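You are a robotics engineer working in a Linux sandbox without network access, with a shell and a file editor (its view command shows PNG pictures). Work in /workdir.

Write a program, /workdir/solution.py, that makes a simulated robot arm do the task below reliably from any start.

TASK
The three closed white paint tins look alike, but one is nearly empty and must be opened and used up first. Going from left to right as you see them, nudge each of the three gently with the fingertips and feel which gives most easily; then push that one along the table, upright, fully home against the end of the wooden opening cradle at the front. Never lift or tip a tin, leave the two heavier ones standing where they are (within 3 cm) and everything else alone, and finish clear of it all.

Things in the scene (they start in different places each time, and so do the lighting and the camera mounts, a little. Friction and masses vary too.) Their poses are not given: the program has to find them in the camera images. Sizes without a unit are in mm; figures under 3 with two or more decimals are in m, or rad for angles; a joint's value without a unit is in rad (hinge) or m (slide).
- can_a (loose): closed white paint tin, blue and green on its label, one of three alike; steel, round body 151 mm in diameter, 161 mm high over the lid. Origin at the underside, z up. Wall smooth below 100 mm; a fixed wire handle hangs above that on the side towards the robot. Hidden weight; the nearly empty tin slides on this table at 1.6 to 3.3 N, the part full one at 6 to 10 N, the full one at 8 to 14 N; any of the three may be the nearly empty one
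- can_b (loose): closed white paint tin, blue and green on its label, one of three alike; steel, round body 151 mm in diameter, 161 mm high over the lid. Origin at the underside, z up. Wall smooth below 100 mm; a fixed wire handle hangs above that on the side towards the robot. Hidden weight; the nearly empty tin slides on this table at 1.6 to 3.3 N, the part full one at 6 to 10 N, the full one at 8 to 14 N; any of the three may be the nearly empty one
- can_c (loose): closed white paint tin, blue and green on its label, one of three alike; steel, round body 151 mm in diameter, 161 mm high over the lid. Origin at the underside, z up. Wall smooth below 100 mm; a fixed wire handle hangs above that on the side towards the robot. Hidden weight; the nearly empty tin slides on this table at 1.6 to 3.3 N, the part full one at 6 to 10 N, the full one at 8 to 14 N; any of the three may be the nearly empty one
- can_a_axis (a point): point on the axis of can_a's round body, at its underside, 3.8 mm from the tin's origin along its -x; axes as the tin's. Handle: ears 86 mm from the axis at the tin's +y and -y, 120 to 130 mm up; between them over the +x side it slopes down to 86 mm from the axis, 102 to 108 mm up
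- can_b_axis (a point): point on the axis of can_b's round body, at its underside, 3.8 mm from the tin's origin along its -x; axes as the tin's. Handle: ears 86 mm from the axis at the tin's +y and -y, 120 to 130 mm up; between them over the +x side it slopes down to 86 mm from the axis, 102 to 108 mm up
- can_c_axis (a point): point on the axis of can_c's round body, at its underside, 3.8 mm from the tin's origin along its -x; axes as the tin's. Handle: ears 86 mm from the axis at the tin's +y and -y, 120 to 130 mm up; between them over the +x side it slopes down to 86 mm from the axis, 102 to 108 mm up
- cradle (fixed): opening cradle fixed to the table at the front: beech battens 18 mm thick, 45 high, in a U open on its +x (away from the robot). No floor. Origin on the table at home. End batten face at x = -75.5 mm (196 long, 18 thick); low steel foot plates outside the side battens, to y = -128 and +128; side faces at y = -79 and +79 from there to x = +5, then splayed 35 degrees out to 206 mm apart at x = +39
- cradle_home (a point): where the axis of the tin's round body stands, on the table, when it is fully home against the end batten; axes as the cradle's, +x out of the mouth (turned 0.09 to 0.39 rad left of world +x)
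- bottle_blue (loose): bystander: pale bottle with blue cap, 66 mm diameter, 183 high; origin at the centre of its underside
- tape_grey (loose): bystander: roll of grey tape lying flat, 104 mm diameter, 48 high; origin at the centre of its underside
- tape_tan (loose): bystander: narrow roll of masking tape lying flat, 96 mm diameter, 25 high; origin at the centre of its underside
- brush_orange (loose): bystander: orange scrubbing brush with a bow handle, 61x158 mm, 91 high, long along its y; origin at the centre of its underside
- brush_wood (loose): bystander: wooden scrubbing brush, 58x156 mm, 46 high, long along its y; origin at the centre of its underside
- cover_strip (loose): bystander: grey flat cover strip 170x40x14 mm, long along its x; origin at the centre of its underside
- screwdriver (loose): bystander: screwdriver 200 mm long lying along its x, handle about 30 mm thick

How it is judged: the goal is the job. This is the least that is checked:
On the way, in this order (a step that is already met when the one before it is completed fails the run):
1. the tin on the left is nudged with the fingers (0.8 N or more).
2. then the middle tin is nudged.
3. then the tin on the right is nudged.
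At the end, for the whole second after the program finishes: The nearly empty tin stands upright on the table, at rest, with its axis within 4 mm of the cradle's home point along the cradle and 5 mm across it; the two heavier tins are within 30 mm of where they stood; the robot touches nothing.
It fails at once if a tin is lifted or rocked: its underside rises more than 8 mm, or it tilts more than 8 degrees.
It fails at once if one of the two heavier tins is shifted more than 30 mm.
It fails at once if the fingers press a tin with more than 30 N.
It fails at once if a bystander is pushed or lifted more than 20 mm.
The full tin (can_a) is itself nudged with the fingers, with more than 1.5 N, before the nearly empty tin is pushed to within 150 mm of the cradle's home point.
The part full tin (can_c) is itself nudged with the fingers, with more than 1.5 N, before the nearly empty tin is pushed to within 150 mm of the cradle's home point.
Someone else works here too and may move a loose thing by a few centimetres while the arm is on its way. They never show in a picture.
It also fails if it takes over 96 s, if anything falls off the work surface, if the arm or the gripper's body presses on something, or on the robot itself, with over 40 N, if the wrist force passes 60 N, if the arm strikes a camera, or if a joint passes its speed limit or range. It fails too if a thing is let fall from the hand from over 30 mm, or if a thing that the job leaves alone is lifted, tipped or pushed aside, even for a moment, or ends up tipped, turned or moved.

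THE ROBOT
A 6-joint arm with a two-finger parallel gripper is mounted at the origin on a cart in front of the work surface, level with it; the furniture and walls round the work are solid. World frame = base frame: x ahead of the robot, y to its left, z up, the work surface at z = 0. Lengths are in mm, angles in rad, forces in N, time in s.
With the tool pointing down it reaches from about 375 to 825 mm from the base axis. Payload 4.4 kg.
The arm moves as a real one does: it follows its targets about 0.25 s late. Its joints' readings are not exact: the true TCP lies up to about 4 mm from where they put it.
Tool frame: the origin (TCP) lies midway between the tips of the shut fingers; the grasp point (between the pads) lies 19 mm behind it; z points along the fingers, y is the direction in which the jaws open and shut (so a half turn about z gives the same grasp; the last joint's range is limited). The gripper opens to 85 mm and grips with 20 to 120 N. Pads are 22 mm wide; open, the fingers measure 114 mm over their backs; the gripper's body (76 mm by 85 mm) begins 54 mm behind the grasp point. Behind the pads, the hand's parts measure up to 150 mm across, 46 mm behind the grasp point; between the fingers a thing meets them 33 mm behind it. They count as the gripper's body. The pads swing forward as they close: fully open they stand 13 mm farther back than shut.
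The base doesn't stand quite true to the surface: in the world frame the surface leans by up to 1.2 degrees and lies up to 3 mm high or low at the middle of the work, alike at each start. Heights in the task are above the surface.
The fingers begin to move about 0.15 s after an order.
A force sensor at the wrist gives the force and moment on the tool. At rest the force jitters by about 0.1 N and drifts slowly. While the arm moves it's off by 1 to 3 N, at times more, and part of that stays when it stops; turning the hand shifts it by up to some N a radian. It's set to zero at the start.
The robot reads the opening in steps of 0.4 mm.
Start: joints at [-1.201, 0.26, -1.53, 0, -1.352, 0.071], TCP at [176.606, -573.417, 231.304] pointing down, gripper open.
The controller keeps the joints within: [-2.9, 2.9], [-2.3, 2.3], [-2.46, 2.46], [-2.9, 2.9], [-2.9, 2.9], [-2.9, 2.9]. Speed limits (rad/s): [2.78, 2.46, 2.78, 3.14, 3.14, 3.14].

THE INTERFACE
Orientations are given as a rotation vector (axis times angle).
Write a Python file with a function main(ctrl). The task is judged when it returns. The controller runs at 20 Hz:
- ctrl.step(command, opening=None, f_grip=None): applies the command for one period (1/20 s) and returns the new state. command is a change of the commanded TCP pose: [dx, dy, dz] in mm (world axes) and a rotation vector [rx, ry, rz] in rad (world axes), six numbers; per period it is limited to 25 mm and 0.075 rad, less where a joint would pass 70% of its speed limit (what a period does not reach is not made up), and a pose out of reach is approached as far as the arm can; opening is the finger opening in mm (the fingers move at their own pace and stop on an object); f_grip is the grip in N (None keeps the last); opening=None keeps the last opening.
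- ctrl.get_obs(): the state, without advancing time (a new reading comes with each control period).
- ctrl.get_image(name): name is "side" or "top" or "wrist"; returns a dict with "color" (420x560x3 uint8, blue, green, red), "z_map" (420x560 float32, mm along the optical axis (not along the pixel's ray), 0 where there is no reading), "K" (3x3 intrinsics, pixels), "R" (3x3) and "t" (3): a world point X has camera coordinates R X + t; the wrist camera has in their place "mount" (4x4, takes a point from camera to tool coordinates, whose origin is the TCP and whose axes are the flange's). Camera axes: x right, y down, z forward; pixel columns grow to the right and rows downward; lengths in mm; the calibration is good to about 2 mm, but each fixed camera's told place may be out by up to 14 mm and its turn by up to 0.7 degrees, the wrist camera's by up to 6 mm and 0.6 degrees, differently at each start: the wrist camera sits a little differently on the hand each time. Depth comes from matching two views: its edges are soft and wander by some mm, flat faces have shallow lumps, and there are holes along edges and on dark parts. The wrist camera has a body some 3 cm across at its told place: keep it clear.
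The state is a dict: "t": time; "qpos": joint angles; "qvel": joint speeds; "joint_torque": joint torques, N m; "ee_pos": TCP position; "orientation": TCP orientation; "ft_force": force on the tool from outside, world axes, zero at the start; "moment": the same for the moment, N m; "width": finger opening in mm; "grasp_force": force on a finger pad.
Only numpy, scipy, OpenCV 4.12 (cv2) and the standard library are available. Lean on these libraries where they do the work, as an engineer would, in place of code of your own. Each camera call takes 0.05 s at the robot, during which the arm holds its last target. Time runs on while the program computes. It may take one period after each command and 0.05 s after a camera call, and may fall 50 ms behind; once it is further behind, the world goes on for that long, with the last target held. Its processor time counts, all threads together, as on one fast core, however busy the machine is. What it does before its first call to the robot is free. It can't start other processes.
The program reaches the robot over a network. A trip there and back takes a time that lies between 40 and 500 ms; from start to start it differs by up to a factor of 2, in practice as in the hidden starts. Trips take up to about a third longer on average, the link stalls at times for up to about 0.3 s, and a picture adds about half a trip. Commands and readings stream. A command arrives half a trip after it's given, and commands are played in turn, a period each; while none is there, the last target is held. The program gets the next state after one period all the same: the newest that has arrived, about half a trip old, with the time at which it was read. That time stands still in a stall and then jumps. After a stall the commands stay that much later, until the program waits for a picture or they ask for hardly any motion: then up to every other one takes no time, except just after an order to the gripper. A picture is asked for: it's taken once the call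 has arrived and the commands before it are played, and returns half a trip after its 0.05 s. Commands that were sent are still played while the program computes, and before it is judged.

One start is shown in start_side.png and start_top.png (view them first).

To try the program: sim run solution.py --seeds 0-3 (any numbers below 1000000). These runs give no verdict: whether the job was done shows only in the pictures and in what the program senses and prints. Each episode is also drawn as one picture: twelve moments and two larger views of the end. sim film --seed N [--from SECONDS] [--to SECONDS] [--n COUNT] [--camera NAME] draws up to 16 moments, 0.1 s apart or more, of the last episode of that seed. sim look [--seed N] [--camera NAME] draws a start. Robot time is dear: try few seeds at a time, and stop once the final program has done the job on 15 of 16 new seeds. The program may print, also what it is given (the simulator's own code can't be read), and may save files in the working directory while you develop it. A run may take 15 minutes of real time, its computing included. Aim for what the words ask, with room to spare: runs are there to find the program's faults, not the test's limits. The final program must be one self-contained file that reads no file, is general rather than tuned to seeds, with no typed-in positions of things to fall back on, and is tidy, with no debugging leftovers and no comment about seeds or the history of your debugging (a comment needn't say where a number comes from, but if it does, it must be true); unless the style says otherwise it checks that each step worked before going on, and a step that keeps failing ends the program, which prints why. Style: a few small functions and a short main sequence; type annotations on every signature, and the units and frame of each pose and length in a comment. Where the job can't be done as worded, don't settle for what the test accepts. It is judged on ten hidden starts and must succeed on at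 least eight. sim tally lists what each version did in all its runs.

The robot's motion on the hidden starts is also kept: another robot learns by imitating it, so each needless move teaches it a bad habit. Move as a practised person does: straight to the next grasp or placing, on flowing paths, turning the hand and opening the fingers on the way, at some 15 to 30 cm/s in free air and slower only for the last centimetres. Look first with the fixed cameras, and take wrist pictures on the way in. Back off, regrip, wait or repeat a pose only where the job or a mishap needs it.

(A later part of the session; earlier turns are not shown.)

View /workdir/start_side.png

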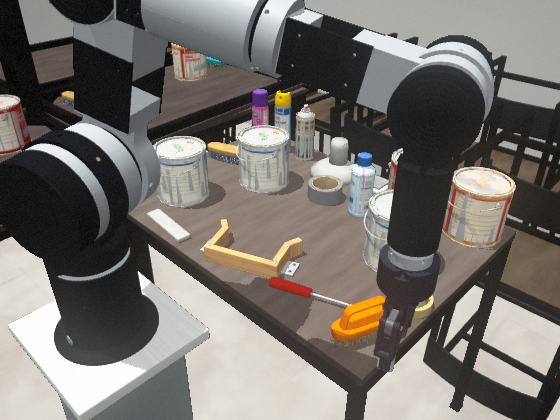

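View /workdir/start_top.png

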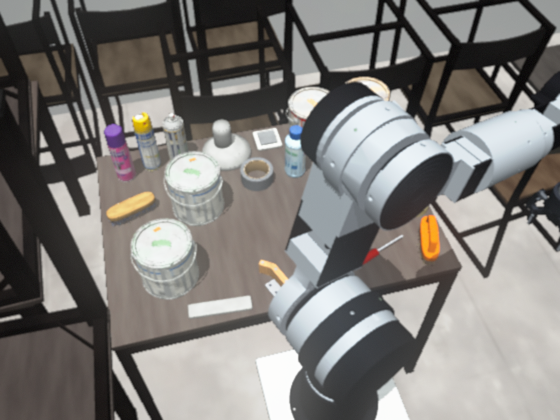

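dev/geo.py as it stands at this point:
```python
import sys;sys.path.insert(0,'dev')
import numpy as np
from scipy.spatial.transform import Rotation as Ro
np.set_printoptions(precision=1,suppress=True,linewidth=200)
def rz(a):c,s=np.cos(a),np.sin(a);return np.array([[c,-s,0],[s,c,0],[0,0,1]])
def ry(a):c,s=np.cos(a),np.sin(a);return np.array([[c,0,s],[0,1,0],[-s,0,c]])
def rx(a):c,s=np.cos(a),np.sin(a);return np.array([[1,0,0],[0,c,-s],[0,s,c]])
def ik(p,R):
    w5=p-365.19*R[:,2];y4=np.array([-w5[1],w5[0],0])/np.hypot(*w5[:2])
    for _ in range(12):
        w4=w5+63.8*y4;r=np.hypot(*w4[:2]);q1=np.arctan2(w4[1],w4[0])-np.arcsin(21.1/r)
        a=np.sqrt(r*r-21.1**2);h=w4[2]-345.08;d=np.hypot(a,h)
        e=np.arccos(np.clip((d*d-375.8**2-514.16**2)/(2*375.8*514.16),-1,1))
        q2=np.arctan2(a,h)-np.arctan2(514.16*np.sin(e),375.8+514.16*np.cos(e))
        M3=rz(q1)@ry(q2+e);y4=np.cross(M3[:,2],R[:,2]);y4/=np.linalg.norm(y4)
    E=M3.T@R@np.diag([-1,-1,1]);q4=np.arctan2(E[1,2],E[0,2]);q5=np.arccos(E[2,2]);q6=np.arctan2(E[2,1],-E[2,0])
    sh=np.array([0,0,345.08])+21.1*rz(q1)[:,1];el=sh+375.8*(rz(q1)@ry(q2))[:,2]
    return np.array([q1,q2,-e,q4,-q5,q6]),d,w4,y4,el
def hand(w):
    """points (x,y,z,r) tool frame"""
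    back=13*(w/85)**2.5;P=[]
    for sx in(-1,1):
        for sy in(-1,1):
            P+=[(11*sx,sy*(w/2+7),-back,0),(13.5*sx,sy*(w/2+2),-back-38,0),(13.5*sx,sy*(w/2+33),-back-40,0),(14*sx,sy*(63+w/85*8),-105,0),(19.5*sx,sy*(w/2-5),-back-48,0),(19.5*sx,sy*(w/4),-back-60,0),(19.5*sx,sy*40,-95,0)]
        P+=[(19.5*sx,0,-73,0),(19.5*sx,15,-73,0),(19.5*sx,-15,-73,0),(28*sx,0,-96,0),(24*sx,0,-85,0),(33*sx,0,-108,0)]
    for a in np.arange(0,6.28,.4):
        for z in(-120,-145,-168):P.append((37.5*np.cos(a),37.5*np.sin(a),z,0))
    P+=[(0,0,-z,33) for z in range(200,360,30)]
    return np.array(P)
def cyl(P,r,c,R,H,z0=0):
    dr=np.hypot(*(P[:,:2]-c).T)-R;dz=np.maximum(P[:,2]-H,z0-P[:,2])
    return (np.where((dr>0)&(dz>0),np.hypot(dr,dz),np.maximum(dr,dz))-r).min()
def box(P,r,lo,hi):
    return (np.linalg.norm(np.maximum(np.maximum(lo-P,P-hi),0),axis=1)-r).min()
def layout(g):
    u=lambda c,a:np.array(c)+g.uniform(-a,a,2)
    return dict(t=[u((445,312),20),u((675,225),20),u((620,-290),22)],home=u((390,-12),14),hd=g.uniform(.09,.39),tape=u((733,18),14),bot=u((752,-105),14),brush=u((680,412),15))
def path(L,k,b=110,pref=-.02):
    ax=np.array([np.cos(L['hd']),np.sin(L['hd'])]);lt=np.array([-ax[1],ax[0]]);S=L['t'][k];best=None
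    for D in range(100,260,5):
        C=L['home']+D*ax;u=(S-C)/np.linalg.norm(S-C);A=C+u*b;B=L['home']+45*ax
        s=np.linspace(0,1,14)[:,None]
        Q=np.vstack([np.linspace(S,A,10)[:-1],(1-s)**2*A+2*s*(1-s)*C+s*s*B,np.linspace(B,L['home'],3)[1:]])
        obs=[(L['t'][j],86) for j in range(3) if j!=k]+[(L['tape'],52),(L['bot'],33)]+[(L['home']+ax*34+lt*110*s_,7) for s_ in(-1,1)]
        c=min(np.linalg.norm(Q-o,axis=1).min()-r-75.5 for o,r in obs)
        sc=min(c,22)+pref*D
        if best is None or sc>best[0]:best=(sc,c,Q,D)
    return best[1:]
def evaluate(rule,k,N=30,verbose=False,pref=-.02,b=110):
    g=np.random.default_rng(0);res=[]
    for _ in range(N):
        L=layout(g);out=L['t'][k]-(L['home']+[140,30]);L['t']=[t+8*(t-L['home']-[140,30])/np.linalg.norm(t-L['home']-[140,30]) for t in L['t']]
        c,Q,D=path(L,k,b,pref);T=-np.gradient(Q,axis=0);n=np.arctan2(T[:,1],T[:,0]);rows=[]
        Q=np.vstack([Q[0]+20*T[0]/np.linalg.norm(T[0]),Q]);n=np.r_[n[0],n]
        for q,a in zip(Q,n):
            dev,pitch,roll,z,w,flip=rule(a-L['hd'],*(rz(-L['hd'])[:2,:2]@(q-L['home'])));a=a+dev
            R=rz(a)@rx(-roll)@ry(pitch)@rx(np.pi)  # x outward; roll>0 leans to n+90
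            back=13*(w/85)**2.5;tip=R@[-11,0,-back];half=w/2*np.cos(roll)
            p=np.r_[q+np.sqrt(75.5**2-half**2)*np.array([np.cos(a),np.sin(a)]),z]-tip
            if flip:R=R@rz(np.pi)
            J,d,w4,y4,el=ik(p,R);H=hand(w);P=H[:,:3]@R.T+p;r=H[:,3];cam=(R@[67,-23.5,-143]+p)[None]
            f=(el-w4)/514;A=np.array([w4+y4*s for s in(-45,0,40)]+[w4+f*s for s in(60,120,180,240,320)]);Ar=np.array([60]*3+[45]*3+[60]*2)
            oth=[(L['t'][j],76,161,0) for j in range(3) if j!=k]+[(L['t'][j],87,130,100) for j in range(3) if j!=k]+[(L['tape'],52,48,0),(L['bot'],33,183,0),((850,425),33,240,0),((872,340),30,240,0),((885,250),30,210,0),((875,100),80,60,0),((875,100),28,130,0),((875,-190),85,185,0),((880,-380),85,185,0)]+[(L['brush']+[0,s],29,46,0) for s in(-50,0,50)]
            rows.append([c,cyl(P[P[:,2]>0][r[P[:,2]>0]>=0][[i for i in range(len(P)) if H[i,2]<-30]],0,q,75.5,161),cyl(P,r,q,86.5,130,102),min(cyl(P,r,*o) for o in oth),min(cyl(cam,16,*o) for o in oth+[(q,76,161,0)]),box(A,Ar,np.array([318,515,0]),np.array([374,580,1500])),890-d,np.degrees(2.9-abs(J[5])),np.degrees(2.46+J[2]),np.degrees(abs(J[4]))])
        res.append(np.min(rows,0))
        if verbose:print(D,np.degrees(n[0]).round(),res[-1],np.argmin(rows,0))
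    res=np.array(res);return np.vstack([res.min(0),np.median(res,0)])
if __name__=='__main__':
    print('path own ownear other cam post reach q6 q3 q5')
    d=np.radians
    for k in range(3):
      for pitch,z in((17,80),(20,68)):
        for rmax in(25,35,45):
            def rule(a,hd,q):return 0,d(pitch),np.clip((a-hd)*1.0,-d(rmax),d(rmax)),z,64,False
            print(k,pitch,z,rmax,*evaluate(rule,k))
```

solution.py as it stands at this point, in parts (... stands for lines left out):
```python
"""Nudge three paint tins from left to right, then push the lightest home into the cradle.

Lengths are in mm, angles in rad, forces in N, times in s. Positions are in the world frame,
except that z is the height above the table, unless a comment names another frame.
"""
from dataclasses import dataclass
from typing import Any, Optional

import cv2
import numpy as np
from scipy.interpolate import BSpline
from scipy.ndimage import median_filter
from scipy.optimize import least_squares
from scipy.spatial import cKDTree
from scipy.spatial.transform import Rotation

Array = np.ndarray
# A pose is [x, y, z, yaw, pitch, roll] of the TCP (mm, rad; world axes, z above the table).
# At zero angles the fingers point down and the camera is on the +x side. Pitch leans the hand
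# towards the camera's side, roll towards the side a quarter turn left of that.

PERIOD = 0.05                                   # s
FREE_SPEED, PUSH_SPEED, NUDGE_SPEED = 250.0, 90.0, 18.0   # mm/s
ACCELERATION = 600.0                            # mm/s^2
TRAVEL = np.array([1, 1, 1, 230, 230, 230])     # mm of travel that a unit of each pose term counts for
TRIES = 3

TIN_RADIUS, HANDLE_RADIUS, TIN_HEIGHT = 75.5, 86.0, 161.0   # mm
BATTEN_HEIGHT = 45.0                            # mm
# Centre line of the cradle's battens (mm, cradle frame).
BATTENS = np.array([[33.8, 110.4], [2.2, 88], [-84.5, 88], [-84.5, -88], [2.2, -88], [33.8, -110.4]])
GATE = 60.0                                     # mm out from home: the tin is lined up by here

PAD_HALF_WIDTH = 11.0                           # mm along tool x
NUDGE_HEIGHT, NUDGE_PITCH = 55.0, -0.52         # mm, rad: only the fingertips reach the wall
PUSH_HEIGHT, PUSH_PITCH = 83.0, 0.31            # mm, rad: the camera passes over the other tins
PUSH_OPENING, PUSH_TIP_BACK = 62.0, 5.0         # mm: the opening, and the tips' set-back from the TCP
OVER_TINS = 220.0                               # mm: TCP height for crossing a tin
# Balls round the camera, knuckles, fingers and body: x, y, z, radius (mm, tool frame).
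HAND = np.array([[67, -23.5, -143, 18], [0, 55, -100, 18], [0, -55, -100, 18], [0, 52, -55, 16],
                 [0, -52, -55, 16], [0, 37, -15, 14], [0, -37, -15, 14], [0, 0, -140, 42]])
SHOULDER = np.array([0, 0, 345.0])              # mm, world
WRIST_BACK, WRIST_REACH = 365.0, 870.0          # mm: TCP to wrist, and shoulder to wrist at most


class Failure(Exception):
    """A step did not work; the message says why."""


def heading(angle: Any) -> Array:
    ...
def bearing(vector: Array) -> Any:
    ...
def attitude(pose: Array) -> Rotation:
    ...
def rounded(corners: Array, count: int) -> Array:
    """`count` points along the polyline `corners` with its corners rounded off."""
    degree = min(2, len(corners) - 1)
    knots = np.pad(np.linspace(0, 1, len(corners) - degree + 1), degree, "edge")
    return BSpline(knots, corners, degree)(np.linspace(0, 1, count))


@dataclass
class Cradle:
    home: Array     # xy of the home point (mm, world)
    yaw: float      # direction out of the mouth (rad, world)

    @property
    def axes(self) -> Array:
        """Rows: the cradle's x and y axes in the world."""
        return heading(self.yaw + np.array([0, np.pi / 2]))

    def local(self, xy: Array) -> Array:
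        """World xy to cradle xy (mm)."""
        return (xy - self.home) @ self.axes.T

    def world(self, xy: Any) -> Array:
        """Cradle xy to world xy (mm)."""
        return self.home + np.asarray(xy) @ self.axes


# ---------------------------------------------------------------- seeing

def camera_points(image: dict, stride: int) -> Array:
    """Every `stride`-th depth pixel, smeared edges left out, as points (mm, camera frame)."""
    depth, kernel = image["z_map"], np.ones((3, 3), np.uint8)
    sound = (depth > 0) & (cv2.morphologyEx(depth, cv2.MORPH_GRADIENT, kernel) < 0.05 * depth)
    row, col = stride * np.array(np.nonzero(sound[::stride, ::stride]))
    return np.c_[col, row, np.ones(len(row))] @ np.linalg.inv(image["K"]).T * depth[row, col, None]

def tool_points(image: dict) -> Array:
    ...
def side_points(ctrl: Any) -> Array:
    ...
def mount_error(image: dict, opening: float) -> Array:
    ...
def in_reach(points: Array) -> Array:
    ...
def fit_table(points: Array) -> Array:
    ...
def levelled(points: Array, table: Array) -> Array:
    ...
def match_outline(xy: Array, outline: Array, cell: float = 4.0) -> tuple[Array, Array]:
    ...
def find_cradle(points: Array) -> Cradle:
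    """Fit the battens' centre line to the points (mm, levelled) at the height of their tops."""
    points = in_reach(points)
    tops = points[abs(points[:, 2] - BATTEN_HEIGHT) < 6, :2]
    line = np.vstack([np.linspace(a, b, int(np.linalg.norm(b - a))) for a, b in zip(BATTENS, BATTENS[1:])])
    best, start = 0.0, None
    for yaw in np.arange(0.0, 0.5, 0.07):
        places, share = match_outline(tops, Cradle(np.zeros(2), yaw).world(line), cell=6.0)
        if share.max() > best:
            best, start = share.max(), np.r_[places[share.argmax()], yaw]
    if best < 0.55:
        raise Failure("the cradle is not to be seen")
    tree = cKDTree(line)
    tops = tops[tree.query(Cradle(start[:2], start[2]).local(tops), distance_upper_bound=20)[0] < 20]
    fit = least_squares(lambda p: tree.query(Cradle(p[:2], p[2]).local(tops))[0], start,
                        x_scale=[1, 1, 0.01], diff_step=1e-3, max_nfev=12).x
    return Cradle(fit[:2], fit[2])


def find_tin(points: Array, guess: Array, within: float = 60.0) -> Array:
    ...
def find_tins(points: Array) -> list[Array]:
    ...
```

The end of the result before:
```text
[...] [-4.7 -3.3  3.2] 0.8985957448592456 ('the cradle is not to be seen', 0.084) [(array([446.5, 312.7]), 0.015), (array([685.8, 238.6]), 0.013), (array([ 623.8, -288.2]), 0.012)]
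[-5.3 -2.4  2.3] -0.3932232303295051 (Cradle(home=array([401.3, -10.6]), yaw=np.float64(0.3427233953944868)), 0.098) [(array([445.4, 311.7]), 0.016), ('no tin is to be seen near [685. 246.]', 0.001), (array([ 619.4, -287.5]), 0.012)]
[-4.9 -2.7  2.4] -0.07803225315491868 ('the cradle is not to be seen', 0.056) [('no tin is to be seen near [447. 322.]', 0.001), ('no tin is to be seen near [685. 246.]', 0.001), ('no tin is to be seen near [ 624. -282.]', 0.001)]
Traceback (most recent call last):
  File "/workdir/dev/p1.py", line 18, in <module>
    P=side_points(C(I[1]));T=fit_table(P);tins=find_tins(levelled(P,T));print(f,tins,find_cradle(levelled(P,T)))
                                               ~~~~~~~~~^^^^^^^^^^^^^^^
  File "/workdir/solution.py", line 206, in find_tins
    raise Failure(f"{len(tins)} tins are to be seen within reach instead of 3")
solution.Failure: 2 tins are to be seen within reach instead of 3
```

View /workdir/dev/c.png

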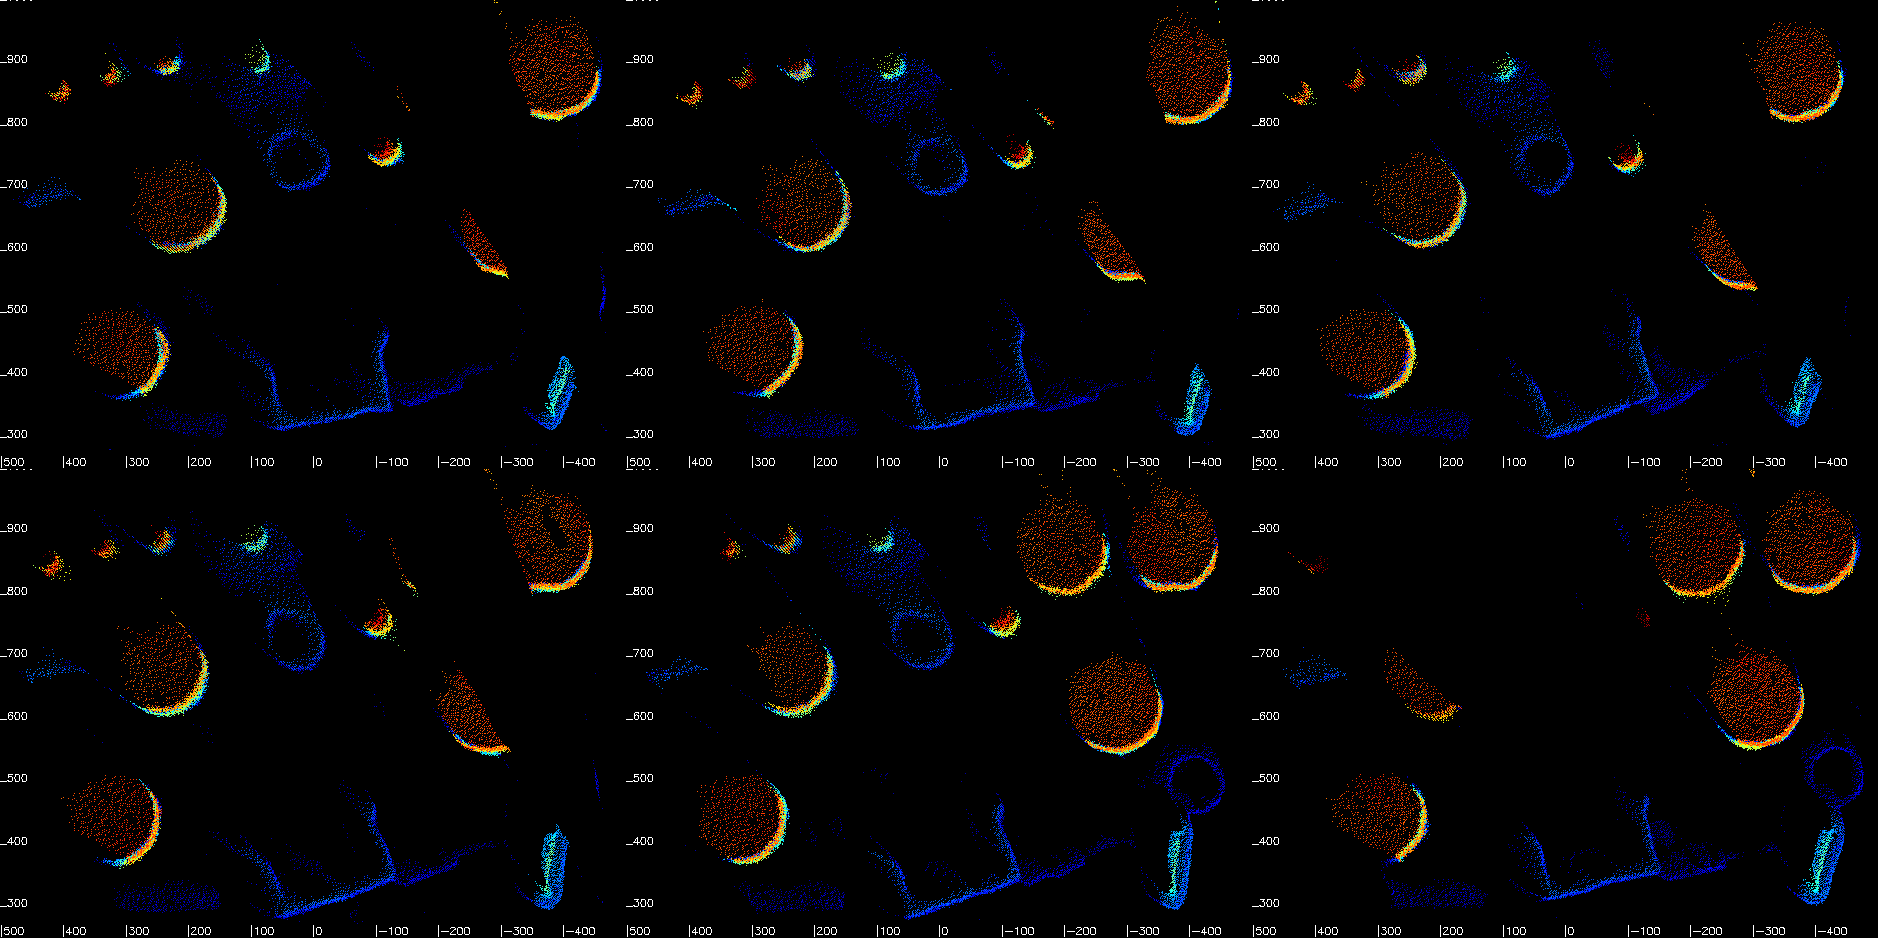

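```bash
cd /workdir; python3 - <<'E'
s=open('solution.py').read()
s=s.replace("from typing import Any, Optional","from typing import Any, Callable, Optional")
s=s.replace("""    line = np.vstack([np.linspace(a, b, int(np.linalg.norm(b - a))) for a, b in zip(BATTENS, BATTENS[1:])])
""","").replace(".world(line)",".world(BATTENS)").replace("cKDTree(line)","cKDTree(BATTENS)")
s=s.replace("""# Centre line of the cradle's battens (mm, cradle frame).
BATTENS = np.array([[33.8, 110.4], [2.2, 88], [-84.5, 88], [-84.5, -88], [2.2, -88], [33.8, -110.4]])
""","""# The centre line of the cradle's battens: its bends, and points 1 mm apart (mm, cradle frame).
BENDS = np.array([[33.8, 110.4], [2.2, 88], [-84.5, 88], [-84.5, -88], [2.2, -88], [33.8, -110.4]])
BATTENS = np.vstack([np.linspace(a, b, int(np.linalg.norm(b - a))) for a, b in zip(BENDS, BENDS[1:])])
""")
s=s.replace("FREE_SPEED, PUSH_SPEED, NUDGE_SPEED = 250.0, 90.0, 18.0   # mm/s","FREE_SPEED, PUSH_SPEED = 280.0, 130.0           # mm/s\nTOUCH_SPEED, NUDGE_SPEED, SEAT_SPEED = 45.0, 18.0, 5.0      # mm/s")
s=s.replace("TRIES = 3\n","BLOCKED_FORCE, SEATED_FORCE = 15.0, 6.0         # N\nTOUCH_FORCE, HEAVY_FORCE = 0.9, 4.6             # N: any tin resists more; only a heavy one does\nTRIES = 3\n")
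s=s.replace("OVER_TINS = 220.0 ","LOOK_GAP, CLEAR_GAP = 65.0, 22.0                # mm from a tin's wall: to look at it, to pass it\nOVER_TINS = 220.0 ")
s=s.replace('''

# ---------------------------------------------------------------- seeing''','''

@dataclass
class Scene:
    cradle: Cradle
    tins: list[Array]   # xy of each tin's axis (mm, world), left to right
    clutter: Array      # points on everything else that stands on the table (mm, levelled)


# ---------------------------------------------------------------- seeing''')
s+='''

def find_clutter(points: Array, cradle: Cradle, tins: list[Array]) -> Array:
    """One point (mm, levelled) for each centimetre cube filled by other things than cradle and tins."""
    points = in_reach(points[(points[:, 2] > 20) & (points[:, 2] < OVER_TINS)])
    cubes = np.floor(points / 10).astype(int) @ [1, 1000, 1000000]
    _, first, count = np.unique(cubes, return_index=True, return_counts=True)
    points = points[first[count >= 3]]
    off_tins = cKDTree(tins).query(points[:, :2])[0] > HANDLE_RADIUS + 20
    off_cradle = cKDTree(cradle.world(BATTENS)).query(points[:, :2])[0] > 55
    return points[off_tins & off_cradle]


# ---------------------------------------------------------------- moving

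class Arm:
    """Streams poses to the controller and keeps the last commanded pose and the newest state."""

    def __init__(self, ctrl: Any) -> None:
        self.ctrl = ctrl
        self.state = ctrl.get_obs()
        self.table = np.zeros(3)    # plane coefficients, as from fit_table
        self.speed = 0.0            # mm/s at the end of the last path
        self.pose = self.measured()
        self.mount_error = mount_error(ctrl.get_image("wrist"), self.state["width"])

    @property
    def force(self) -> Array:
        """Horizontal force on the hand (N, world axes)."""
        return self.state["ft_force"][:2]

    def measured(self) -> Array:
        """The pose that the joints report."""
        turn = Rotation.from_rotvec(self.state["orientation"]) * Rotation.from_euler("x", np.pi)
        yaw, roll, pitch = turn.as_euler("ZXY")
        return np.r_[levelled(self.state["ee_pos"][None], self.table)[0], yaw, pitch, -roll]

    def set_table(self, table: Array) -> None:
        """Count heights from the plane `table` from now on."""
        self.pose[2] += (self.table - table) @ np.r_[self.pose[:2], 1]
        self.table = table

    def step(self, pose: Array, opening: Optional[float] = None) -> None:
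        """Command `pose` (and a finger opening in mm) for one period."""
        shift = pose[:3] - self.pose[:3]
        shift[2] += shift[:2] @ self.table[:2]
        turn = (attitude(pose) * attitude(self.pose).inv()).as_rotvec()
        self.state = self.ctrl.step(np.r_[shift, turn], opening=opening)
        self.pose = pose.copy()

    def follow(self, path: Array, speed: Any, end_speed: float = 0.0, opening: Optional[float] = None) -> None:
        """Move along closely spaced poses, within `speed` (mm/s; one for all, or one for each)."""
        lengths = np.linalg.norm(np.diff(path, axis=0) * TRAVEL, axis=1)
        along = np.r_[0, np.cumsum(lengths)]
        limit = np.square(np.broadcast_to(speed, len(path)))
        limit[[0, -1]] = self.speed ** 2, end_speed ** 2
        speeds = np.sqrt((limit + 2 * ACCELERATION * abs(along[:, None] - along)).min(1))
        times = np.r_[0, np.cumsum(2 * lengths / (speeds[1:] + speeds[:-1] + 1e-6))]
        unloaded, self.speed = self.force, 0.0
        for time in np.linspace(0, times[-1], int(np.ceil(times[-1] / PERIOD)) + 1)[1:]:
            self.step(np.array([np.interp(time, times, term) for term in path.T]), opening)
            opening = None
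            if np.linalg.norm(self.force - unloaded) > BLOCKED_FORCE:
                self.step(self.pose + np.clip(self.measured() - self.pose, -14, 14) * [1, 1, 1, 0, 0, 0])
                raise Failure("something is in the hand's way")
        self.speed = end_speed

    def glide(self, corners: list[Array], end_speed: float = 0.0, opening: Optional[float] = None) -> None:
        """Move through free air to the last of the poses `corners`, curving past the others."""
        self.follow(rounded(np.array([self.pose, *corners]), 120), FREE_SPEED, end_speed, opening)

    def look(self) -> Array:
        """Let the arm catch up, and return what the wrist camera sees (mm, levelled)."""
        for _ in range(12):
            self.step(self.pose)
            if abs(self.state["qvel"]).max() < 0.04:
                break
        points = tool_points(self.ctrl.get_image("wrist")) - self.mount_error
        self.state = self.ctrl.get_obs()
        if np.linalg.norm((self.measured() - self.pose) * TRAVEL) > 12:    # part of a command was dropped
            self.pose = self.measured()
        beyond_fingers = points[points[:, 2] > 15]
        turn = Rotation.from_rotvec(self.state["orientation"])
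        return levelled(turn.apply(beyond_fingers) + self.state["ee_pos"], self.table)


def backed_off(pose: Array, back: float, height: Optional[float] = None) -> Array:
    """`pose` drawn `back` mm away from the tin at its fingertips, and put at `height` mm if given."""
    xy = pose[:2] + back * np.sign(pose[4]) * heading(pose[3])
    return np.r_[xy, pose[2] if height is None else height, pose[3:]]


def nudge_pose(tin: Array, facing: float, gap: float) -> Array:
    """Shut fingertips `gap` mm short of the tin at `tin` (xy, mm, world), pointing along `facing` (rad)."""
    distance = TIN_RADIUS + gap + PAD_HALF_WIDTH * np.cos(NUDGE_PITCH)
    return np.r_[tin - distance * heading(facing), NUDGE_HEIGHT, facing, NUDGE_PITCH, 0]


def push_poses(track: Array, cradle: Cradle) -> Array:
    """Poses whose two open fingertips steer a tin along `track` (xy, mm, world).

    Far out to a side the hand leans in towards the robot: that keeps the wrist in reach and over the table.
    """
    roll = 0.72 * np.clip(cradle.local(track)[:, 1] / 280, -1, 1)
    yaw = bearing(-np.gradient(track, axis=0)) + 0.2 * roll
    poses = np.c_[np.zeros((len(track), 3)), yaw, np.full(len(track), PUSH_PITCH), roll]
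    behind = np.sqrt(TIN_RADIUS ** 2 - (PUSH_OPENING / 2 * np.cos(roll)) ** 2)
    tips = np.c_[track + behind[:, None] * heading(yaw), np.full(len(track), PUSH_HEIGHT)]
    poses[:, :3] = tips + attitude(poses).apply([PAD_HALF_WIDTH, 0, PUSH_TIP_BACK])
    return poses


# ---------------------------------------------------------------- planning

def obstacles(scene: Scene, pushed: int) -> Array:
    """Points (mm, levelled) on all that the pushed tin and the hand have to miss."""
    circle = heading(np.linspace(0, 2 * np.pi, 60))
    rings = [(tin + radius * circle, height) for i, tin in enumerate(scene.tins) if i != pushed
             for radius, height in ((HANDLE_RADIUS, 115), (TIN_RADIUS, TIN_HEIGHT), (50, TIN_HEIGHT))]
    rings += [(end + 11 * circle, BATTEN_HEIGHT) for end in scene.cradle.world(BENDS[[0, -1]] * [0.85, 0.97])]
    return np.vstack([scene.clutter, *(np.c_[xy, np.full(len(xy), height)] for xy, height in rings)])


def plan_track(scene: Scene, pushed: int) -> Array:
    """The roomiest track (xy, mm, world) for the tin: straight to the cradle's axis, curving into the gate."""
    cradle, start = scene.cradle, scene.tins[pushed]
    out, across = cradle.local(start)
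    if out < GATE + 40 and abs(across) < 30:
        return np.linspace(start, start - 5 * cradle.axes[0], 5)
    points = obstacles(scene, pushed)
    flat, solid = cKDTree(points[:, :2]), cKDTree(points)
    options = []
    for corner_out in np.arange(GATE + 30, max(out - 10, 0.4 * abs(across) + out), 6.0):
        corner = cradle.world([corner_out, 0])
        bend = corner + (start - corner) * min(0.8, 110 / np.linalg.norm(start - corner))
        curve = rounded(np.array([bend, corner, cradle.world([GATE, 0])]), 50)
        track = np.vstack([np.linspace(start, bend, 30, endpoint=False), curve])
        poses = push_poses(track, cradle)
        poses = np.vstack([backed_off(poses[0], CLEAR_GAP), poses[::3]])
        axes = attitude(poses).as_matrix()
        balls = poses[:, None, :3] + HAND[:, :3] @ axes.transpose(0, 2, 1)
        wrists = poses[:, :3] - WRIST_BACK * axes[:, :, 2]
        room = min(flat.query(track[10::2])[0].min() - TIN_RADIUS,
                   (solid.query(balls, distance_upper_bound=80)[0] - HAND[:, 3]).min(),
                   WRIST_REACH - np.linalg.norm(wrists - SHOULDER, axis=1).max())
        options.append((min(room, 35) - 0.02 * corner_out, room, track))
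    _, room, track = max(options, key=lambda option: option[0], default=(0, -np.inf, None))
    if room < -8:
        raise Failure("there is no clear way from the tin to the cradle")
    return track


# ---------------------------------------------------------------- the steps

def survey(arm: Arm) -> Scene:
    """Find everything with the side camera, and the cradle exactly from above on the way to the tins."""
    first = side_points(arm.ctrl)
    side_table = fit_table(first)
    rough = find_cradle(levelled(first, side_table))
    above = np.r_[rough.world([-35, -15]), OVER_TINS + 25, rough.yaw + 0.2, 0, 0]
    swing = (arm.pose + above) / 2 + np.r_[70 * heading(bearing(arm.pose + above)), 0, 0, 0, 0]
    arm.glide([swing, above], opening=0)
    close_up = arm.look()
    side = levelled(np.vstack([first, side_points(arm.ctrl)]), side_table)    # the arm hid a tin at first
    arm.set_table(fit_table(close_up))
    cradle = find_cradle(levelled(close_up, arm.table))
    side[:, :2] += cradle.home - rough.home
    tins = find_tins(side)
    return Scene(cradle, tins, find_clutter(side, cradle, tins))


def feel(arm: Arm, tin: Array, facing: float) -> float:
    """Creep the fingertips into the tin at `tin` (xy, mm, world) until it gives; return the force (N)."""
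    forces, unloaded = [], None
    for gap in np.arange(16, -20, -NUDGE_SPEED * PERIOD)[1:]:
        arm.step(nudge_pose(tin, facing, gap))
        forces.append(-arm.force @ heading(facing))
        now, before = np.median(forces[-3:]), np.median(forces[-12:-3] or forces)
        if unloaded is None and len(forces) > 8 and now - before > TOUCH_FORCE:
            unloaded, touched = before, len(forces) - 3
        if unloaded is not None and (gap < -7 or now - unloaded > HEAVY_FORCE):
            break
    arm.speed = 0.0
    for _ in range(5):      # the arm is still catching up, and the tin still sliding
        arm.step(arm.pose)
        forces.append(-arm.force @ heading(facing))
    force = 0.0 if unloaded is None else median_filter(forces[touched:], 5).max() - unloaded
    if force < TOUCH_FORCE:
        raise Failure("the fingertips did not feel the tin")
    return force


def nudge(arm: Arm, scene: Scene, index: int) -> float:
    """Nudge a tin from the open ground before the cradle; return the force (N) at which it slides."""
    facing = bearing(scene.tins[index] - scene.cradle.world([140, 0]))
    view = nudge_pose(scene.tins[index], facing, LOOK_GAP)
    from_above = arm.pose[2] > TIN_HEIGHT
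    arm.glide([backed_off(view, 50, TIN_HEIGHT) if from_above else backed_off(arm.pose, LOOK_GAP), view])
    tin = scene.tins[index] = find_tin(arm.look(), scene.tins[index])
    arm.glide([nudge_pose(tin, facing, 16)], end_speed=NUDGE_SPEED)
    force = feel(arm, tin, facing)
    slid = (arm.measured() - nudge_pose(tin, facing, 0))[:2] @ heading(facing)
    scene.tins[index] = tin + slid * heading(facing)
    print(f"tin {index + 1} from the left gives at {force:.1f} N")
    return force


def lightest(forces: list[float]) -> int:
    """Index of the tin that clearly gives most easily, from the sliding forces (N)."""
    least, next_least, _ = sorted(forces)
    if next_least < 1.4 * least:
        raise Failure("no tin gives clearly more easily than the others")
    return forces.index(least)


def push_to_gate(arm: Arm, scene: Scene, index: int) -> None:
    """Reach over the tin, look at it again, and push it until it is lined up before the cradle."""
    behind = push_poses(plan_track(scene, index), scene.cradle)[0]
    view = backed_off(behind, CLEAR_GAP, OVER_TINS)
    corners = [view]
    if arm.pose[2] < TIN_HEIGHT:
        rise = backed_off(arm.pose, 35, OVER_TINS + 25)
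        corners = [backed_off(arm.pose, 30, arm.pose[2] + 40), rise + 0.2 * (view - rise) * [0, 0, 0, 1, 1, 1], view]
    arm.glide(corners, opening=PUSH_OPENING)
    points = arm.look()
    scene.tins[index] = find_tin(points, scene.tins[index])
    scene.clutter = np.vstack([scene.clutter, find_clutter(points, scene.cradle, scene.tins)])
    track = plan_track(scene, index)
    poses = push_poses(track, scene.cradle)
    drop = rounded(np.array([arm.pose, backed_off(poses[0], CLEAR_GAP, OVER_TINS - 10),
                             backed_off(poses[0], CLEAR_GAP), backed_off(poses[0], 5)]), 60)
    path = np.vstack([drop, poses])
    from_tin = np.linalg.norm(path[:, :3] - poses[0, :3], axis=1)
    top_speed = np.r_[np.full(len(drop), FREE_SPEED), np.full(len(poses), PUSH_SPEED)]
    try:
        arm.follow(path, np.clip(4 * from_tin, TOUCH_SPEED, top_speed))
    finally:
        scene.tins[index] = track[np.linalg.norm(poses[:, :2] - arm.pose[:2], axis=1).argmin()]


def seat(arm: Arm, scene: Scene, index: int) -> bool:
    """Ease the tin up the cradle, yielding to the side battens; tell whether it stopped at the end."""
    cradle, expected = scene.cradle, scene.tins[index]
    tin = scene.tins[index] = find_tin(arm.look(), expected)
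    if np.linalg.norm(tin - expected) > 18:
        raise Failure("the tin has slipped off the fingers")
    out, across = cradle.local(tin)     # where the commands so far take the tin (mm, cradle frame)
    hand_to_tin, unloaded, speed = tin - arm.measured()[:2], arm.force, 0.0
    while out > -14:
        back, sideways = cradle.axes @ (arm.force - unloaded)
        if back > SEATED_FORCE:
            scene.tins[index] = arm.measured()[:2] + hand_to_tin
            return cradle.local(scene.tins[index])[0] < 8
        speed = min(np.clip(1.2 * (out - 3), SEAT_SPEED, TOUCH_SPEED), speed + ACCELERATION * PERIOD)
        advance = speed * PERIOD
        centring = -np.clip(across, -0.3 * advance, 0.3 * advance)
        yielding = 0.7 * PERIOD * (sideways - np.clip(sideways, -2, 2))
        out, across = out - advance, across + centring
        arm.step(arm.pose + np.r_[np.array([-advance, centring + yielding]) @ cradle.axes, 0, 0, 0, 0])
    scene.tins[index] = cradle.home
    return False


def push_home(arm: Arm, scene: Scene, index: int) -> None:
    """Push the tin home, draw the hand clear, and check from there."""
    push_to_gate(arm, scene, index)
    stopped = seat(arm, scene, index)
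    arm.step(backed_off(arm.pose, 3))
    arm.glide([backed_off(arm.pose, 30), backed_off(arm.pose, 35, OVER_TINS)])
    scene.tins[index] = find_tin(arm.look(), scene.tins[index])
    out, across = scene.cradle.local(scene.tins[index])
    if not stopped or max(abs(out), abs(across)) > 9:
        raise Failure(f"the tin is not home: {out:.0f} mm out and {across:.0f} mm across")
    print(f"the tin is home (seen {out:.1f} mm out and {across:.1f} mm across)")


def persist(step: Callable[[Arm, Scene, int], Any], arm: Arm, scene: Scene, index: int) -> Any:
    """Do `step` on a tin, afresh if it fails, TRIES times at most."""
    for _ in range(TRIES - 1):
        try:
            return step(arm, scene, index)
        except Failure as why:
            print(f"trying again: {why}")
    return step(arm, scene, index)


def main(ctrl: Any) -> None:
    try:
        arm = Arm(ctrl)
        scene = survey(arm)
        forces = [persist(nudge, arm, scene, index) for index in range(3)]
        persist(push_home, arm, scene, lightest(forces))
    except Failure as why:
        print(f"stopped: {why}")
'''
open('solution.py','w').write(s)
E
cat > dev/dry.py <<'E'
import sys;sys.path[:0]=['.','dev']
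import solution as S, geo, numpy as np, time
from geo import cyl,box,hand,ik
from scipy.spatial.transform import Rotation as Ro
class Ctrl:
    def __init__(s):
        s.p=np.array([176.6,-573.4,231.3]);s.R=Ro.from_rotvec([-2.5268,1.8657,0]);s.w=85;s.log=[];s.tag='';s.pl=s.p.copy();s.Rl=s.R
    def get_obs(s):return dict(ee_pos=s.p.copy(),orientation=s.R.as_rotvec(),ft_force=np.zeros(3),width=s.w,qvel=np.zeros(6))
    def get_image(s,n):return None
    def step(s,c,opening=None):
        assert np.linalg.norm(c[:3])<25 and np.linalg.norm(c[3:])<.075,c
        s.p=s.p+c[:3];s.R=Ro.from_rotvec(c[3:])*s.R
        if opening is not None:s.w=opening
        s.log.append((s.tag,s.p.copy(),s.R.as_matrix(),s.w));return s.get_obs()
S.mount_error=lambda *a:np.zeros(3)
S.Arm.look=lambda s:np.zeros((0,3))
S.find_tin=lambda p,g:g
S.find_clutter=lambda *a:np.zeros((0,3))
def feel(arm,tin,f):
    for g in np.arange(16,-8,-.9):arm.step(S.nudge_pose(tin,f,g))
    arm.speed=0;return 1
S.feel=feel;S.print=lambda *a:None
def run(L,k):
    st=[(L['tape'],52,48),(L['bot'],33,183),((850,425),33,240),((872,340),30,240),((885,250),30,210),((875,100),80,60),((875,100),28,130),((875,-190),80,165),((880,-380),80,165)]+[(L['brush']+[0,s],29,46) for s in(-50,0,50)]+[((370,-380),45,91)]
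    cl=np.vstack([np.c_[np.array(c)+r*S.heading(np.linspace(0,6.28,30)),np.full(30,z)] for c,r,h in st for z in np.linspace(20,min(h,220),8)])
    c=Ctrl();arm=S.Arm(c);cr=S.Cradle(L['home'],L['hd']);sc=S.Scene(cr,[t.copy() for t in L['t']],cl)
    st=st+[(p,9,45) for p in cr.world(S.BATTENS[::12])]
    S.side_points=lambda c:np.zeros((1,3));S.fit_table=lambda p:np.zeros(3);S.find_cradle=lambda p:cr;S.find_tins=lambda p:sc.tins
    c.tag='survey';S.survey(arm)
    for i in range(3):c.tag='n%d'%i;S.nudge(arm,sc,i)
    tins=[t.copy() for t in sc.tins];c.tag='over'
    arm.look=lambda:(setattr(c,'tag','push'),np.zeros((0,3)))[1]
    t=time.process_time();tr=S.plan_track(sc,k);t=time.process_time()-t
    S.push_to_gate(arm,sc,k)
    out={};Jp=None
    for tag,p,R,w in c.log:
        J,d,w4,y4,el=ik(p,R);H=hand(w);P=H[:,:3]@R.T+p;r=H[:,3];cam=(R@[67,-23.5,-143]+p)[None]
        f=(el-w4)/514;A=np.array([w4+y4*s for s in(-45,0,40)]+[w4+f*s for s in(60,120,180,240,320)]);Ar=np.array([60]*3+[45]*3+[60]*2)
        T=[tins[j] for j in range(3) if not((tag=='push' and j==k) or tag=='n%d'%j or tag=='n%d'%(j+1) and p[2]<60 and np.linalg.norm(p[:2]-tins[j])<125 or tag=='over' and j==2 and p[2]<100)]
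        oth=st+[(t_,76,161) for t_ in T]+[(t_,87,130,100) for t_ in T]
        v=0 if Jp is None else (abs(J-Jp)/.05/[2.78,2.46,2.78,3.14,3.14,3.14]).max();Jp=J
        out.setdefault(tag,[]).append([min(cyl(P,r,*o) for o in oth),min(cyl(cam,16,*o) for o in oth),box(A,Ar,np.array([318,515,0]),np.array([374,580,1500])),890-d,np.degrees(2.9-abs(J[5])),np.degrees(2.46+J[2]),np.degrees(abs(J[4])),70-100*v])
    room=min(np.linalg.norm(tr-np.array(o[0]),axis=1).min()-o[1]-75.5 for o in st+[(tins[j],76) for j in range(3) if j!=k])
    return {g:np.r_[np.min(v,0),len(v)*.05,room,t*1000] for g,v in out.items()}
print('hand cam post reach q6 q3 q5 speed | dur room planms')
for k in range(3):
    g=np.random.default_rng(k);R=[run(geo.layout(g),k) for _ in range(int(sys.argv[1]))]
    for tag in R[0]:
        if k==0 or tag in('over','push'):a=np.array([r[tag] for r in R]);print(k,tag.ljust(6),a.min(0),np.median(a,0))
E
sed -i "s/home=u((390,-12),14)/home=u((400,-14),16)/" dev/geo.py; time python3 dev/dry.py 14
```

```text
hand cam post reach q6 q3 q5 speed | dur room planms
0 survey [147.8 245.4 372.  241.6 133.3  17.4  76.4  45.4   3.    8.   35.4] [149.6 261.6 379.6 241.7 143.9  19.4  76.4  46.7   3.   12.   52.3]
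0 n0     [ 24.  114.3 315.9 312.2  42.5  15.5  59.6  28.2   4.    8.   35.4] [ 50.9 142.2 339.5 325.2  46.2  18.   62.9  30.2   4.1  12.   52.3]
0 n1     [ 39.3  63.8 316.8 304.7  46.8  25.6  37.5  42.9   3.3   8.   35.4] [ 40.6  65.2 340.5 334.6  50.9  28.4  40.9  45.5   3.4  12.   52.3]
0 n2     [ 41.6  64.5 331.7 305.1  54.4   7.7  16.5 -31.8   4.5   8.   35.4] [ 43.2  65.9 346.1 342.8  57.8   9.5  16.6 -23.9   4.6  12.   52.3]
0 over   [ 17.9  92.5  41.2 352.3  60.4   6.6  43.3  25.2   4.4   8.   35.4] [ 18.2  95.2 104.2 361.9  64.2  14.8  46.   26.3   4.5  12.   52.3]
0 push   [  8.9  12.8  81.6 200.7 108.5  -4.6  31.4  41.5   6.4   8.   35.4] [ 34.2  16.8 127.3 236.2 121.1   5.   40.   47.    6.9  12.   52.3]
1 over   [ 18.8  77.2  23.5  24.3  59.4  28.   43.9  25.3   3.5  -2.3 107.3] [ 19.6  85.2  91.1  31.9  64.5  29.9  45.4  28.5   3.6  20.8 126.3]
1 push   [ 12.1  37.5  16.8  24.5 130.7  49.   58.4  53.8   4.5  -2.3 107.3] [ 25.1  56.5  91.   32.1 145.6  51.1  75.2  55.1   5.   20.8 126.3]
2 over   [ 22.   97.7 395.5 139.4  58.6  27.7  43.7  21.5   2.1   6.3  47.4] [ 22.   97.8 418.3 167.3  63.8  30.6  45.8  24.1   2.1  20.8  64.4]
2 push   [ 50.6   6.5 350.1 139.5 123.3  39.2  54.1  55.2   6.4   6.3  47.4] [ 64.7  23.6 371.3 167.5 128.4  44.1  58.4  56.1   7.1  20.8  64.4]

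real	2m19.140s
user	2m19.065s
sys	0m0.376s
```

```bash
cd /workdir; python3 - <<'E'
s=open('solution.py').read()
s=s.replace("""    roll = 0.72 * np.clip(cradle.local(track)[:, 1] / 280, -1, 1)
    yaw = bearing(-np.gradient(track, axis=0)) + 0.2 * roll
""","""    across = cradle.local(track)[:, 1]
    roll = PUSH_ROLL * across / max(abs(across[0]), 220)
    yaw = bearing(-np.gradient(track, axis=0)) + 0.22 * roll
""")
s=s.replace("PUSH_OPENING, PUSH_TIP_BACK =","PUSH_ROLL = 0.62                                # rad, at most\nPUSH_OPENING, PUSH_TIP_BACK =")
s=s.replace("WRIST_BACK, WRIST_REACH = 365.0, 870.0          # mm: TCP to wrist, and shoulder to wrist at most","WRIST_BACK = 365.0                              # mm from the TCP to the wrist\nWRIST_NEAR, WRIST_FAR = 320.0, 885.0            # mm from the shoulder to the wrist: the elbow's range")
s=s.replace("wrists = poses[:, :3] - WRIST_BACK * axes[:, :, 2]","stretch = np.linalg.norm(poses[:, :3] - WRIST_BACK * axes[:, :, 2] - SHOULDER, axis=1)")
s=s.replace("WRIST_REACH - np.linalg.norm(wrists - SHOULDER, axis=1).max())","WRIST_FAR - stretch.max(), stretch.min() - WRIST_NEAR)")
s=s.replace("+ out), 6.0)","+ out), 7.0)").replace("max(out - 10, 0.4 * abs(across) + out)","min(out + 0.5 * abs(across), 260)")
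s=s.replace("""    from_above = arm.pose[2] > TIN_HEIGHT
    arm.glide([backed_off(view, 50, TIN_HEIGHT) if from_above else backed_off(arm.pose, LOOK_GAP), view])
""","""    if arm.pose[2] > TIN_HEIGHT:
        corner = backed_off(view, 50, TIN_HEIGHT)
    else:   # half upright on the way across, as the wrist would otherwise straighten out
        corner = np.r_[backed_off(arm.pose, 80)[:3], (2 * arm.pose[3] + facing) / 3, NUDGE_PITCH / 5, 0]
    arm.glide([corner, view])
""")
s=s.replace("55.0, -0.52 ","55.0, -0.47 ")
s=s.replace("rise + 0.2 * (view - rise) * [0, 0, 0, 1, 1, 1], view]","rise + (view - rise) * [0, 0, 0, 0.3, 0.3, 0.5], view]")
open('solution.py','w').write(s)
s=open('dev/dry.py').read()
s=s.replace("for k in range(3):\n    g=","for k in [int(sys.argv[2])]:\n    g=").replace("in c.log:\n","in c.log:\n        if k and tag not in('over','push'):continue\n")
s+="\n    if len(sys.argv)>3:print(np.array([r['push'] for r in R]))\n"
open('dev/dry.py','w').write(s)
E
export OMP_NUM_THREADS=1; for k in 0 1 2; do python3 dev/dry.py 16 $k v > dev/o$k & done; wait; cat dev/o[012]
```

```text
hand cam post reach q6 q3 q5 speed | dur room planms
0 survey [147.8 243.8 372.  241.6 133.3  17.4  76.4  45.4   3.    8.6  41.9] [149.3 258.3 380.5 241.7 142.3  19.7  76.5  46.9   3.   13.1  74.1]
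0 n0     [ 25.4 114.4 295.3 318.6  45.   15.9  58.4  29.5   4.    8.6  41.9] [ 45.9 134.8 316.9 330.5  49.   18.8  61.4  32.    4.1  13.1  74.1]
0 n1     [ 36.8  43.  277.6 298.8  50.8  26.5  38.6  36.5   3.4   8.6  41.9] [ 38.7  44.1 298.  335.   55.1  29.4  41.9  37.9   3.5  13.1  74.1]
0 n2     [ 29.8  41.8 292.8 299.6  58.2  21.3  36.1  12.    4.5   8.6  41.9] [ 31.4  42.6 309.3 335.6  61.7  22.7  36.8  13.3   4.6  13.1  74.1]
0 over   [ 15.4  87.9  32.9 326.4  64.6  11.9  43.7  26.5   4.3   8.6  41.9] [ 15.8  88.8 100.5 337.7  68.4  19.5  46.4  27.5   4.5  13.1  74.1]
0 push   [  8.2  13.   53.1 200.8 105.1   4.2  37.2  47.4   6.2   8.6  41.9] [ 32.7  16.9 118.4 237.  118.8  11.7  43.   51.    6.8  13.1  74.1]
[[  8.2  13.  115.9 236.3 119.   12.   43.2  51.2   6.7  10.2  83. ]
 [ 38.2  21.8 110.8 251.3 119.4  13.3  44.8  52.2   6.8  19.7  86.8]
 [ 33.5  20.3  93.4 250.4 123.4  15.8  46.2  52.5   6.2  15.6  86.8]
 [ 26.3  14.1 103.3 231.3 119.1  13.5  43.5  51.5   7.    9.8  79.4]
 [ 25.5  14.1 121.1 241.6 119.2  10.2  42.9  50.8   6.8   8.6  80.1]
 [ 58.9  39.3 114.  243.7 118.6  12.4  43.5  51.4   6.7  20.8  88.5]
 [ 31.2  23.4  53.1 259.6 126.6  22.1  49.9  53.9   6.2  20.8  83.9]
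 [ 35.5  17.  121.  229.7 115.4  11.3  42.4  50.8   7.2  15.   76.8]
 [ 35.9  16.1 148.6 203.1 106.    6.3  38.3  48.2   7.5  11.3  43.1]
 [ 31.9  15.4 124.7 214.  111.7  10.6  40.9  50.2   7.4  12.1  41.9]
 [ 30.   16.7 136.5 236.1 113.4   7.   41.3  49.6   6.8  10.9  49. ]
 [ 38.   16.8 146.5 200.8 105.1   4.2  37.2  47.4   7.5   9.9  71.5]
 [ 28.6  17.4  92.9 244.4 122.9  15.6  45.5  52.4   6.5  11.6  51.6]
 [ 47.6  25.3 129.8 228.7 115.    7.8  40.4  49.3   7.1  17.6  46.9]
 [ 25.   15.  124.5 237.7 115.8   8.3  41.6  49.9   6.7  14.2  48.1]
 [ 34.1  21.8  97.6 249.1 121.4  15.2  45.7  52.5   6.5  16.7  48.8]]
hand cam post reach q6 q3 q5 speed | dur room planms
1 over   [16.6 67.2 18.7  8.7 64.  29.8 44.2 25.2  3.5 -2.3 54.9] [17.7 84.  84.2 37.3 69.7 31.6 45.7 28.8  3.6 20.8 94. ]
1 push   [ 10.6  23.1  11.5   8.9 133.8  48.2  58.4  51.4   4.5  -2.3  54.9] [ 27.6  56.5  84.1  37.5 146.3  50.8  74.4  54.9   5.1  20.8  94. ]
[[ 12.3  96.1  57.2  88.2 142.7  51.7  71.5  59.3   5.2   4.8  82.8]
 [ 47.8  36.9 136.   14.  148.   49.6  77.6  52.    4.5  20.8  96.4]
 [ 29.   58.8  79.2  35.3 147.3  49.3  74.6  54.7   5.2  20.8  96.2]
 [ 32.9  32.9 124.5  18.7 145.6  52.6  76.6  53.1   4.8  20.8  98.6]
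 [ 27.3  38.7 108.6   8.9 147.9  49.9  76.7  51.4   4.8  20.8 101.6]
 [ 24.7  53.1  73.   32.3 148.   51.3  74.6  54.8   5.4   9.7 107.8]
 [ 37.9  47.3 112.4  39.6 148.6  50.3  75.9  55.    4.9  20.8  93.6]
 [ 19.7  98.7  11.5 138.2 133.8  49.   58.4  56.8   5.7   6.6  96.7]
 [ 30.9  54.2  85.1  48.  146.7  49.8  73.7  55.9   5.2  20.8  94.5]
 [ 17.9  69.7  63.9  61.3 145.3  51.6  72.3  57.4   5.6   9.2  97. ]
 [ 10.6  73.   56.5  83.5 145.1  49.3  71.4  58.6   5.5  13.9  91.9]
 [ 33.3  23.1 116.7  13.5 148.7  51.9  76.7  52.3   5.   20.8  54.9]
 [ 14.4  89.9  69.9  69.2 142.1  52.2  73.   58.1   5.   -2.3  68.8]
 [ 28.   36.6 124.8  21.5 148.5  51.6  77.   53.    4.7  20.8  61.4]
 [ 14.8  61.2  83.1  35.5 145.9  48.2  74.3  54.5   5.1   4.9  85.6]
 [ 31.4 112.1  89.9 130.6 134.2  51.2  66.8  57.    5.   20.8  90.6]]
hand cam post reach q6 q3 q5 speed | dur room planms
2 over   [ 21.6  95.3 411.3 119.9  63.2  27.6  44.2  20.3   2.1   6.9  44.2] [ 21.6  95.4 436.  157.3  68.5  30.3  46.3  22.3   2.1  20.8  83.8]
2 push   [ 48.4   5.4 350.2 120.1 119.5  43.8  59.   56.8   6.3   6.9  44.2] [ 63.9  24.7 374.3 157.4 124.4  47.8  63.1  57.8   7.   20.8  83.8]
[[ 64.2  29.6 400.4 127.  133.1  51.3  67.8  58.5   6.3  20.8  83.2]
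 [ 63.9  23.1 356.2 175.1 120.6  45.1  60.7  57.4   7.2  15.6  78.8]
 [ 60.9  21.6 357.9 148.  123.5  48.4  63.1  58.    7.2  20.3  85.6]
 [ 54.7  23.4 350.2 194.4 119.5  43.8  59.   56.9   7.2  17.2  85.2]
 [ 81.1  41.4 380.7 184.6 125.7  46.1  61.6  57.2   6.8  20.8  84.4]
 [ 57.2  19.5 350.7 137.2 123.4  47.   63.8  58.3   7.2  16.9  85.6]
 [ 64.   26.  408.7 141.1 130.3  51.7  65.9  58.2   6.4  20.8  84.5]
 [ 76.7  41.5 370.9 120.1 126.9  50.   65.9  58.7   7.   20.8  84.5]
 [ 58.7  17.7 365.4 170.8 123.8  47.9  61.7  57.5   7.   13.4  85.9]
 [ 67.2  28.3 354.2 156.9 122.   45.7  62.2  57.8   7.2  20.8  82.6]
 [ 55.9  19.8 371.9 132.  125.1  49.5  64.6  58.5   7.1  20.8  84.5]
 [ 66.7  26.3 376.8 158.  125.   47.7  63.1  57.9   7.   18.5  44.2]
 [ 48.4   5.4 377.3 187.5 123.4  46.5  59.8  56.8   6.9   6.9  46.3]
 [ 66.2  30.2 387.7 142.6 130.8  50.2  66.   58.2   6.5  20.8  49.6]
 [ 61.7  22.3 388.2 162.  122.4  47.6  62.   57.7   6.9  20.8  45.4]
 [ 72.   33.5 406.2 159.1 127.9  48.9  63.9  57.8   6.6  20.8  81.2]]
```

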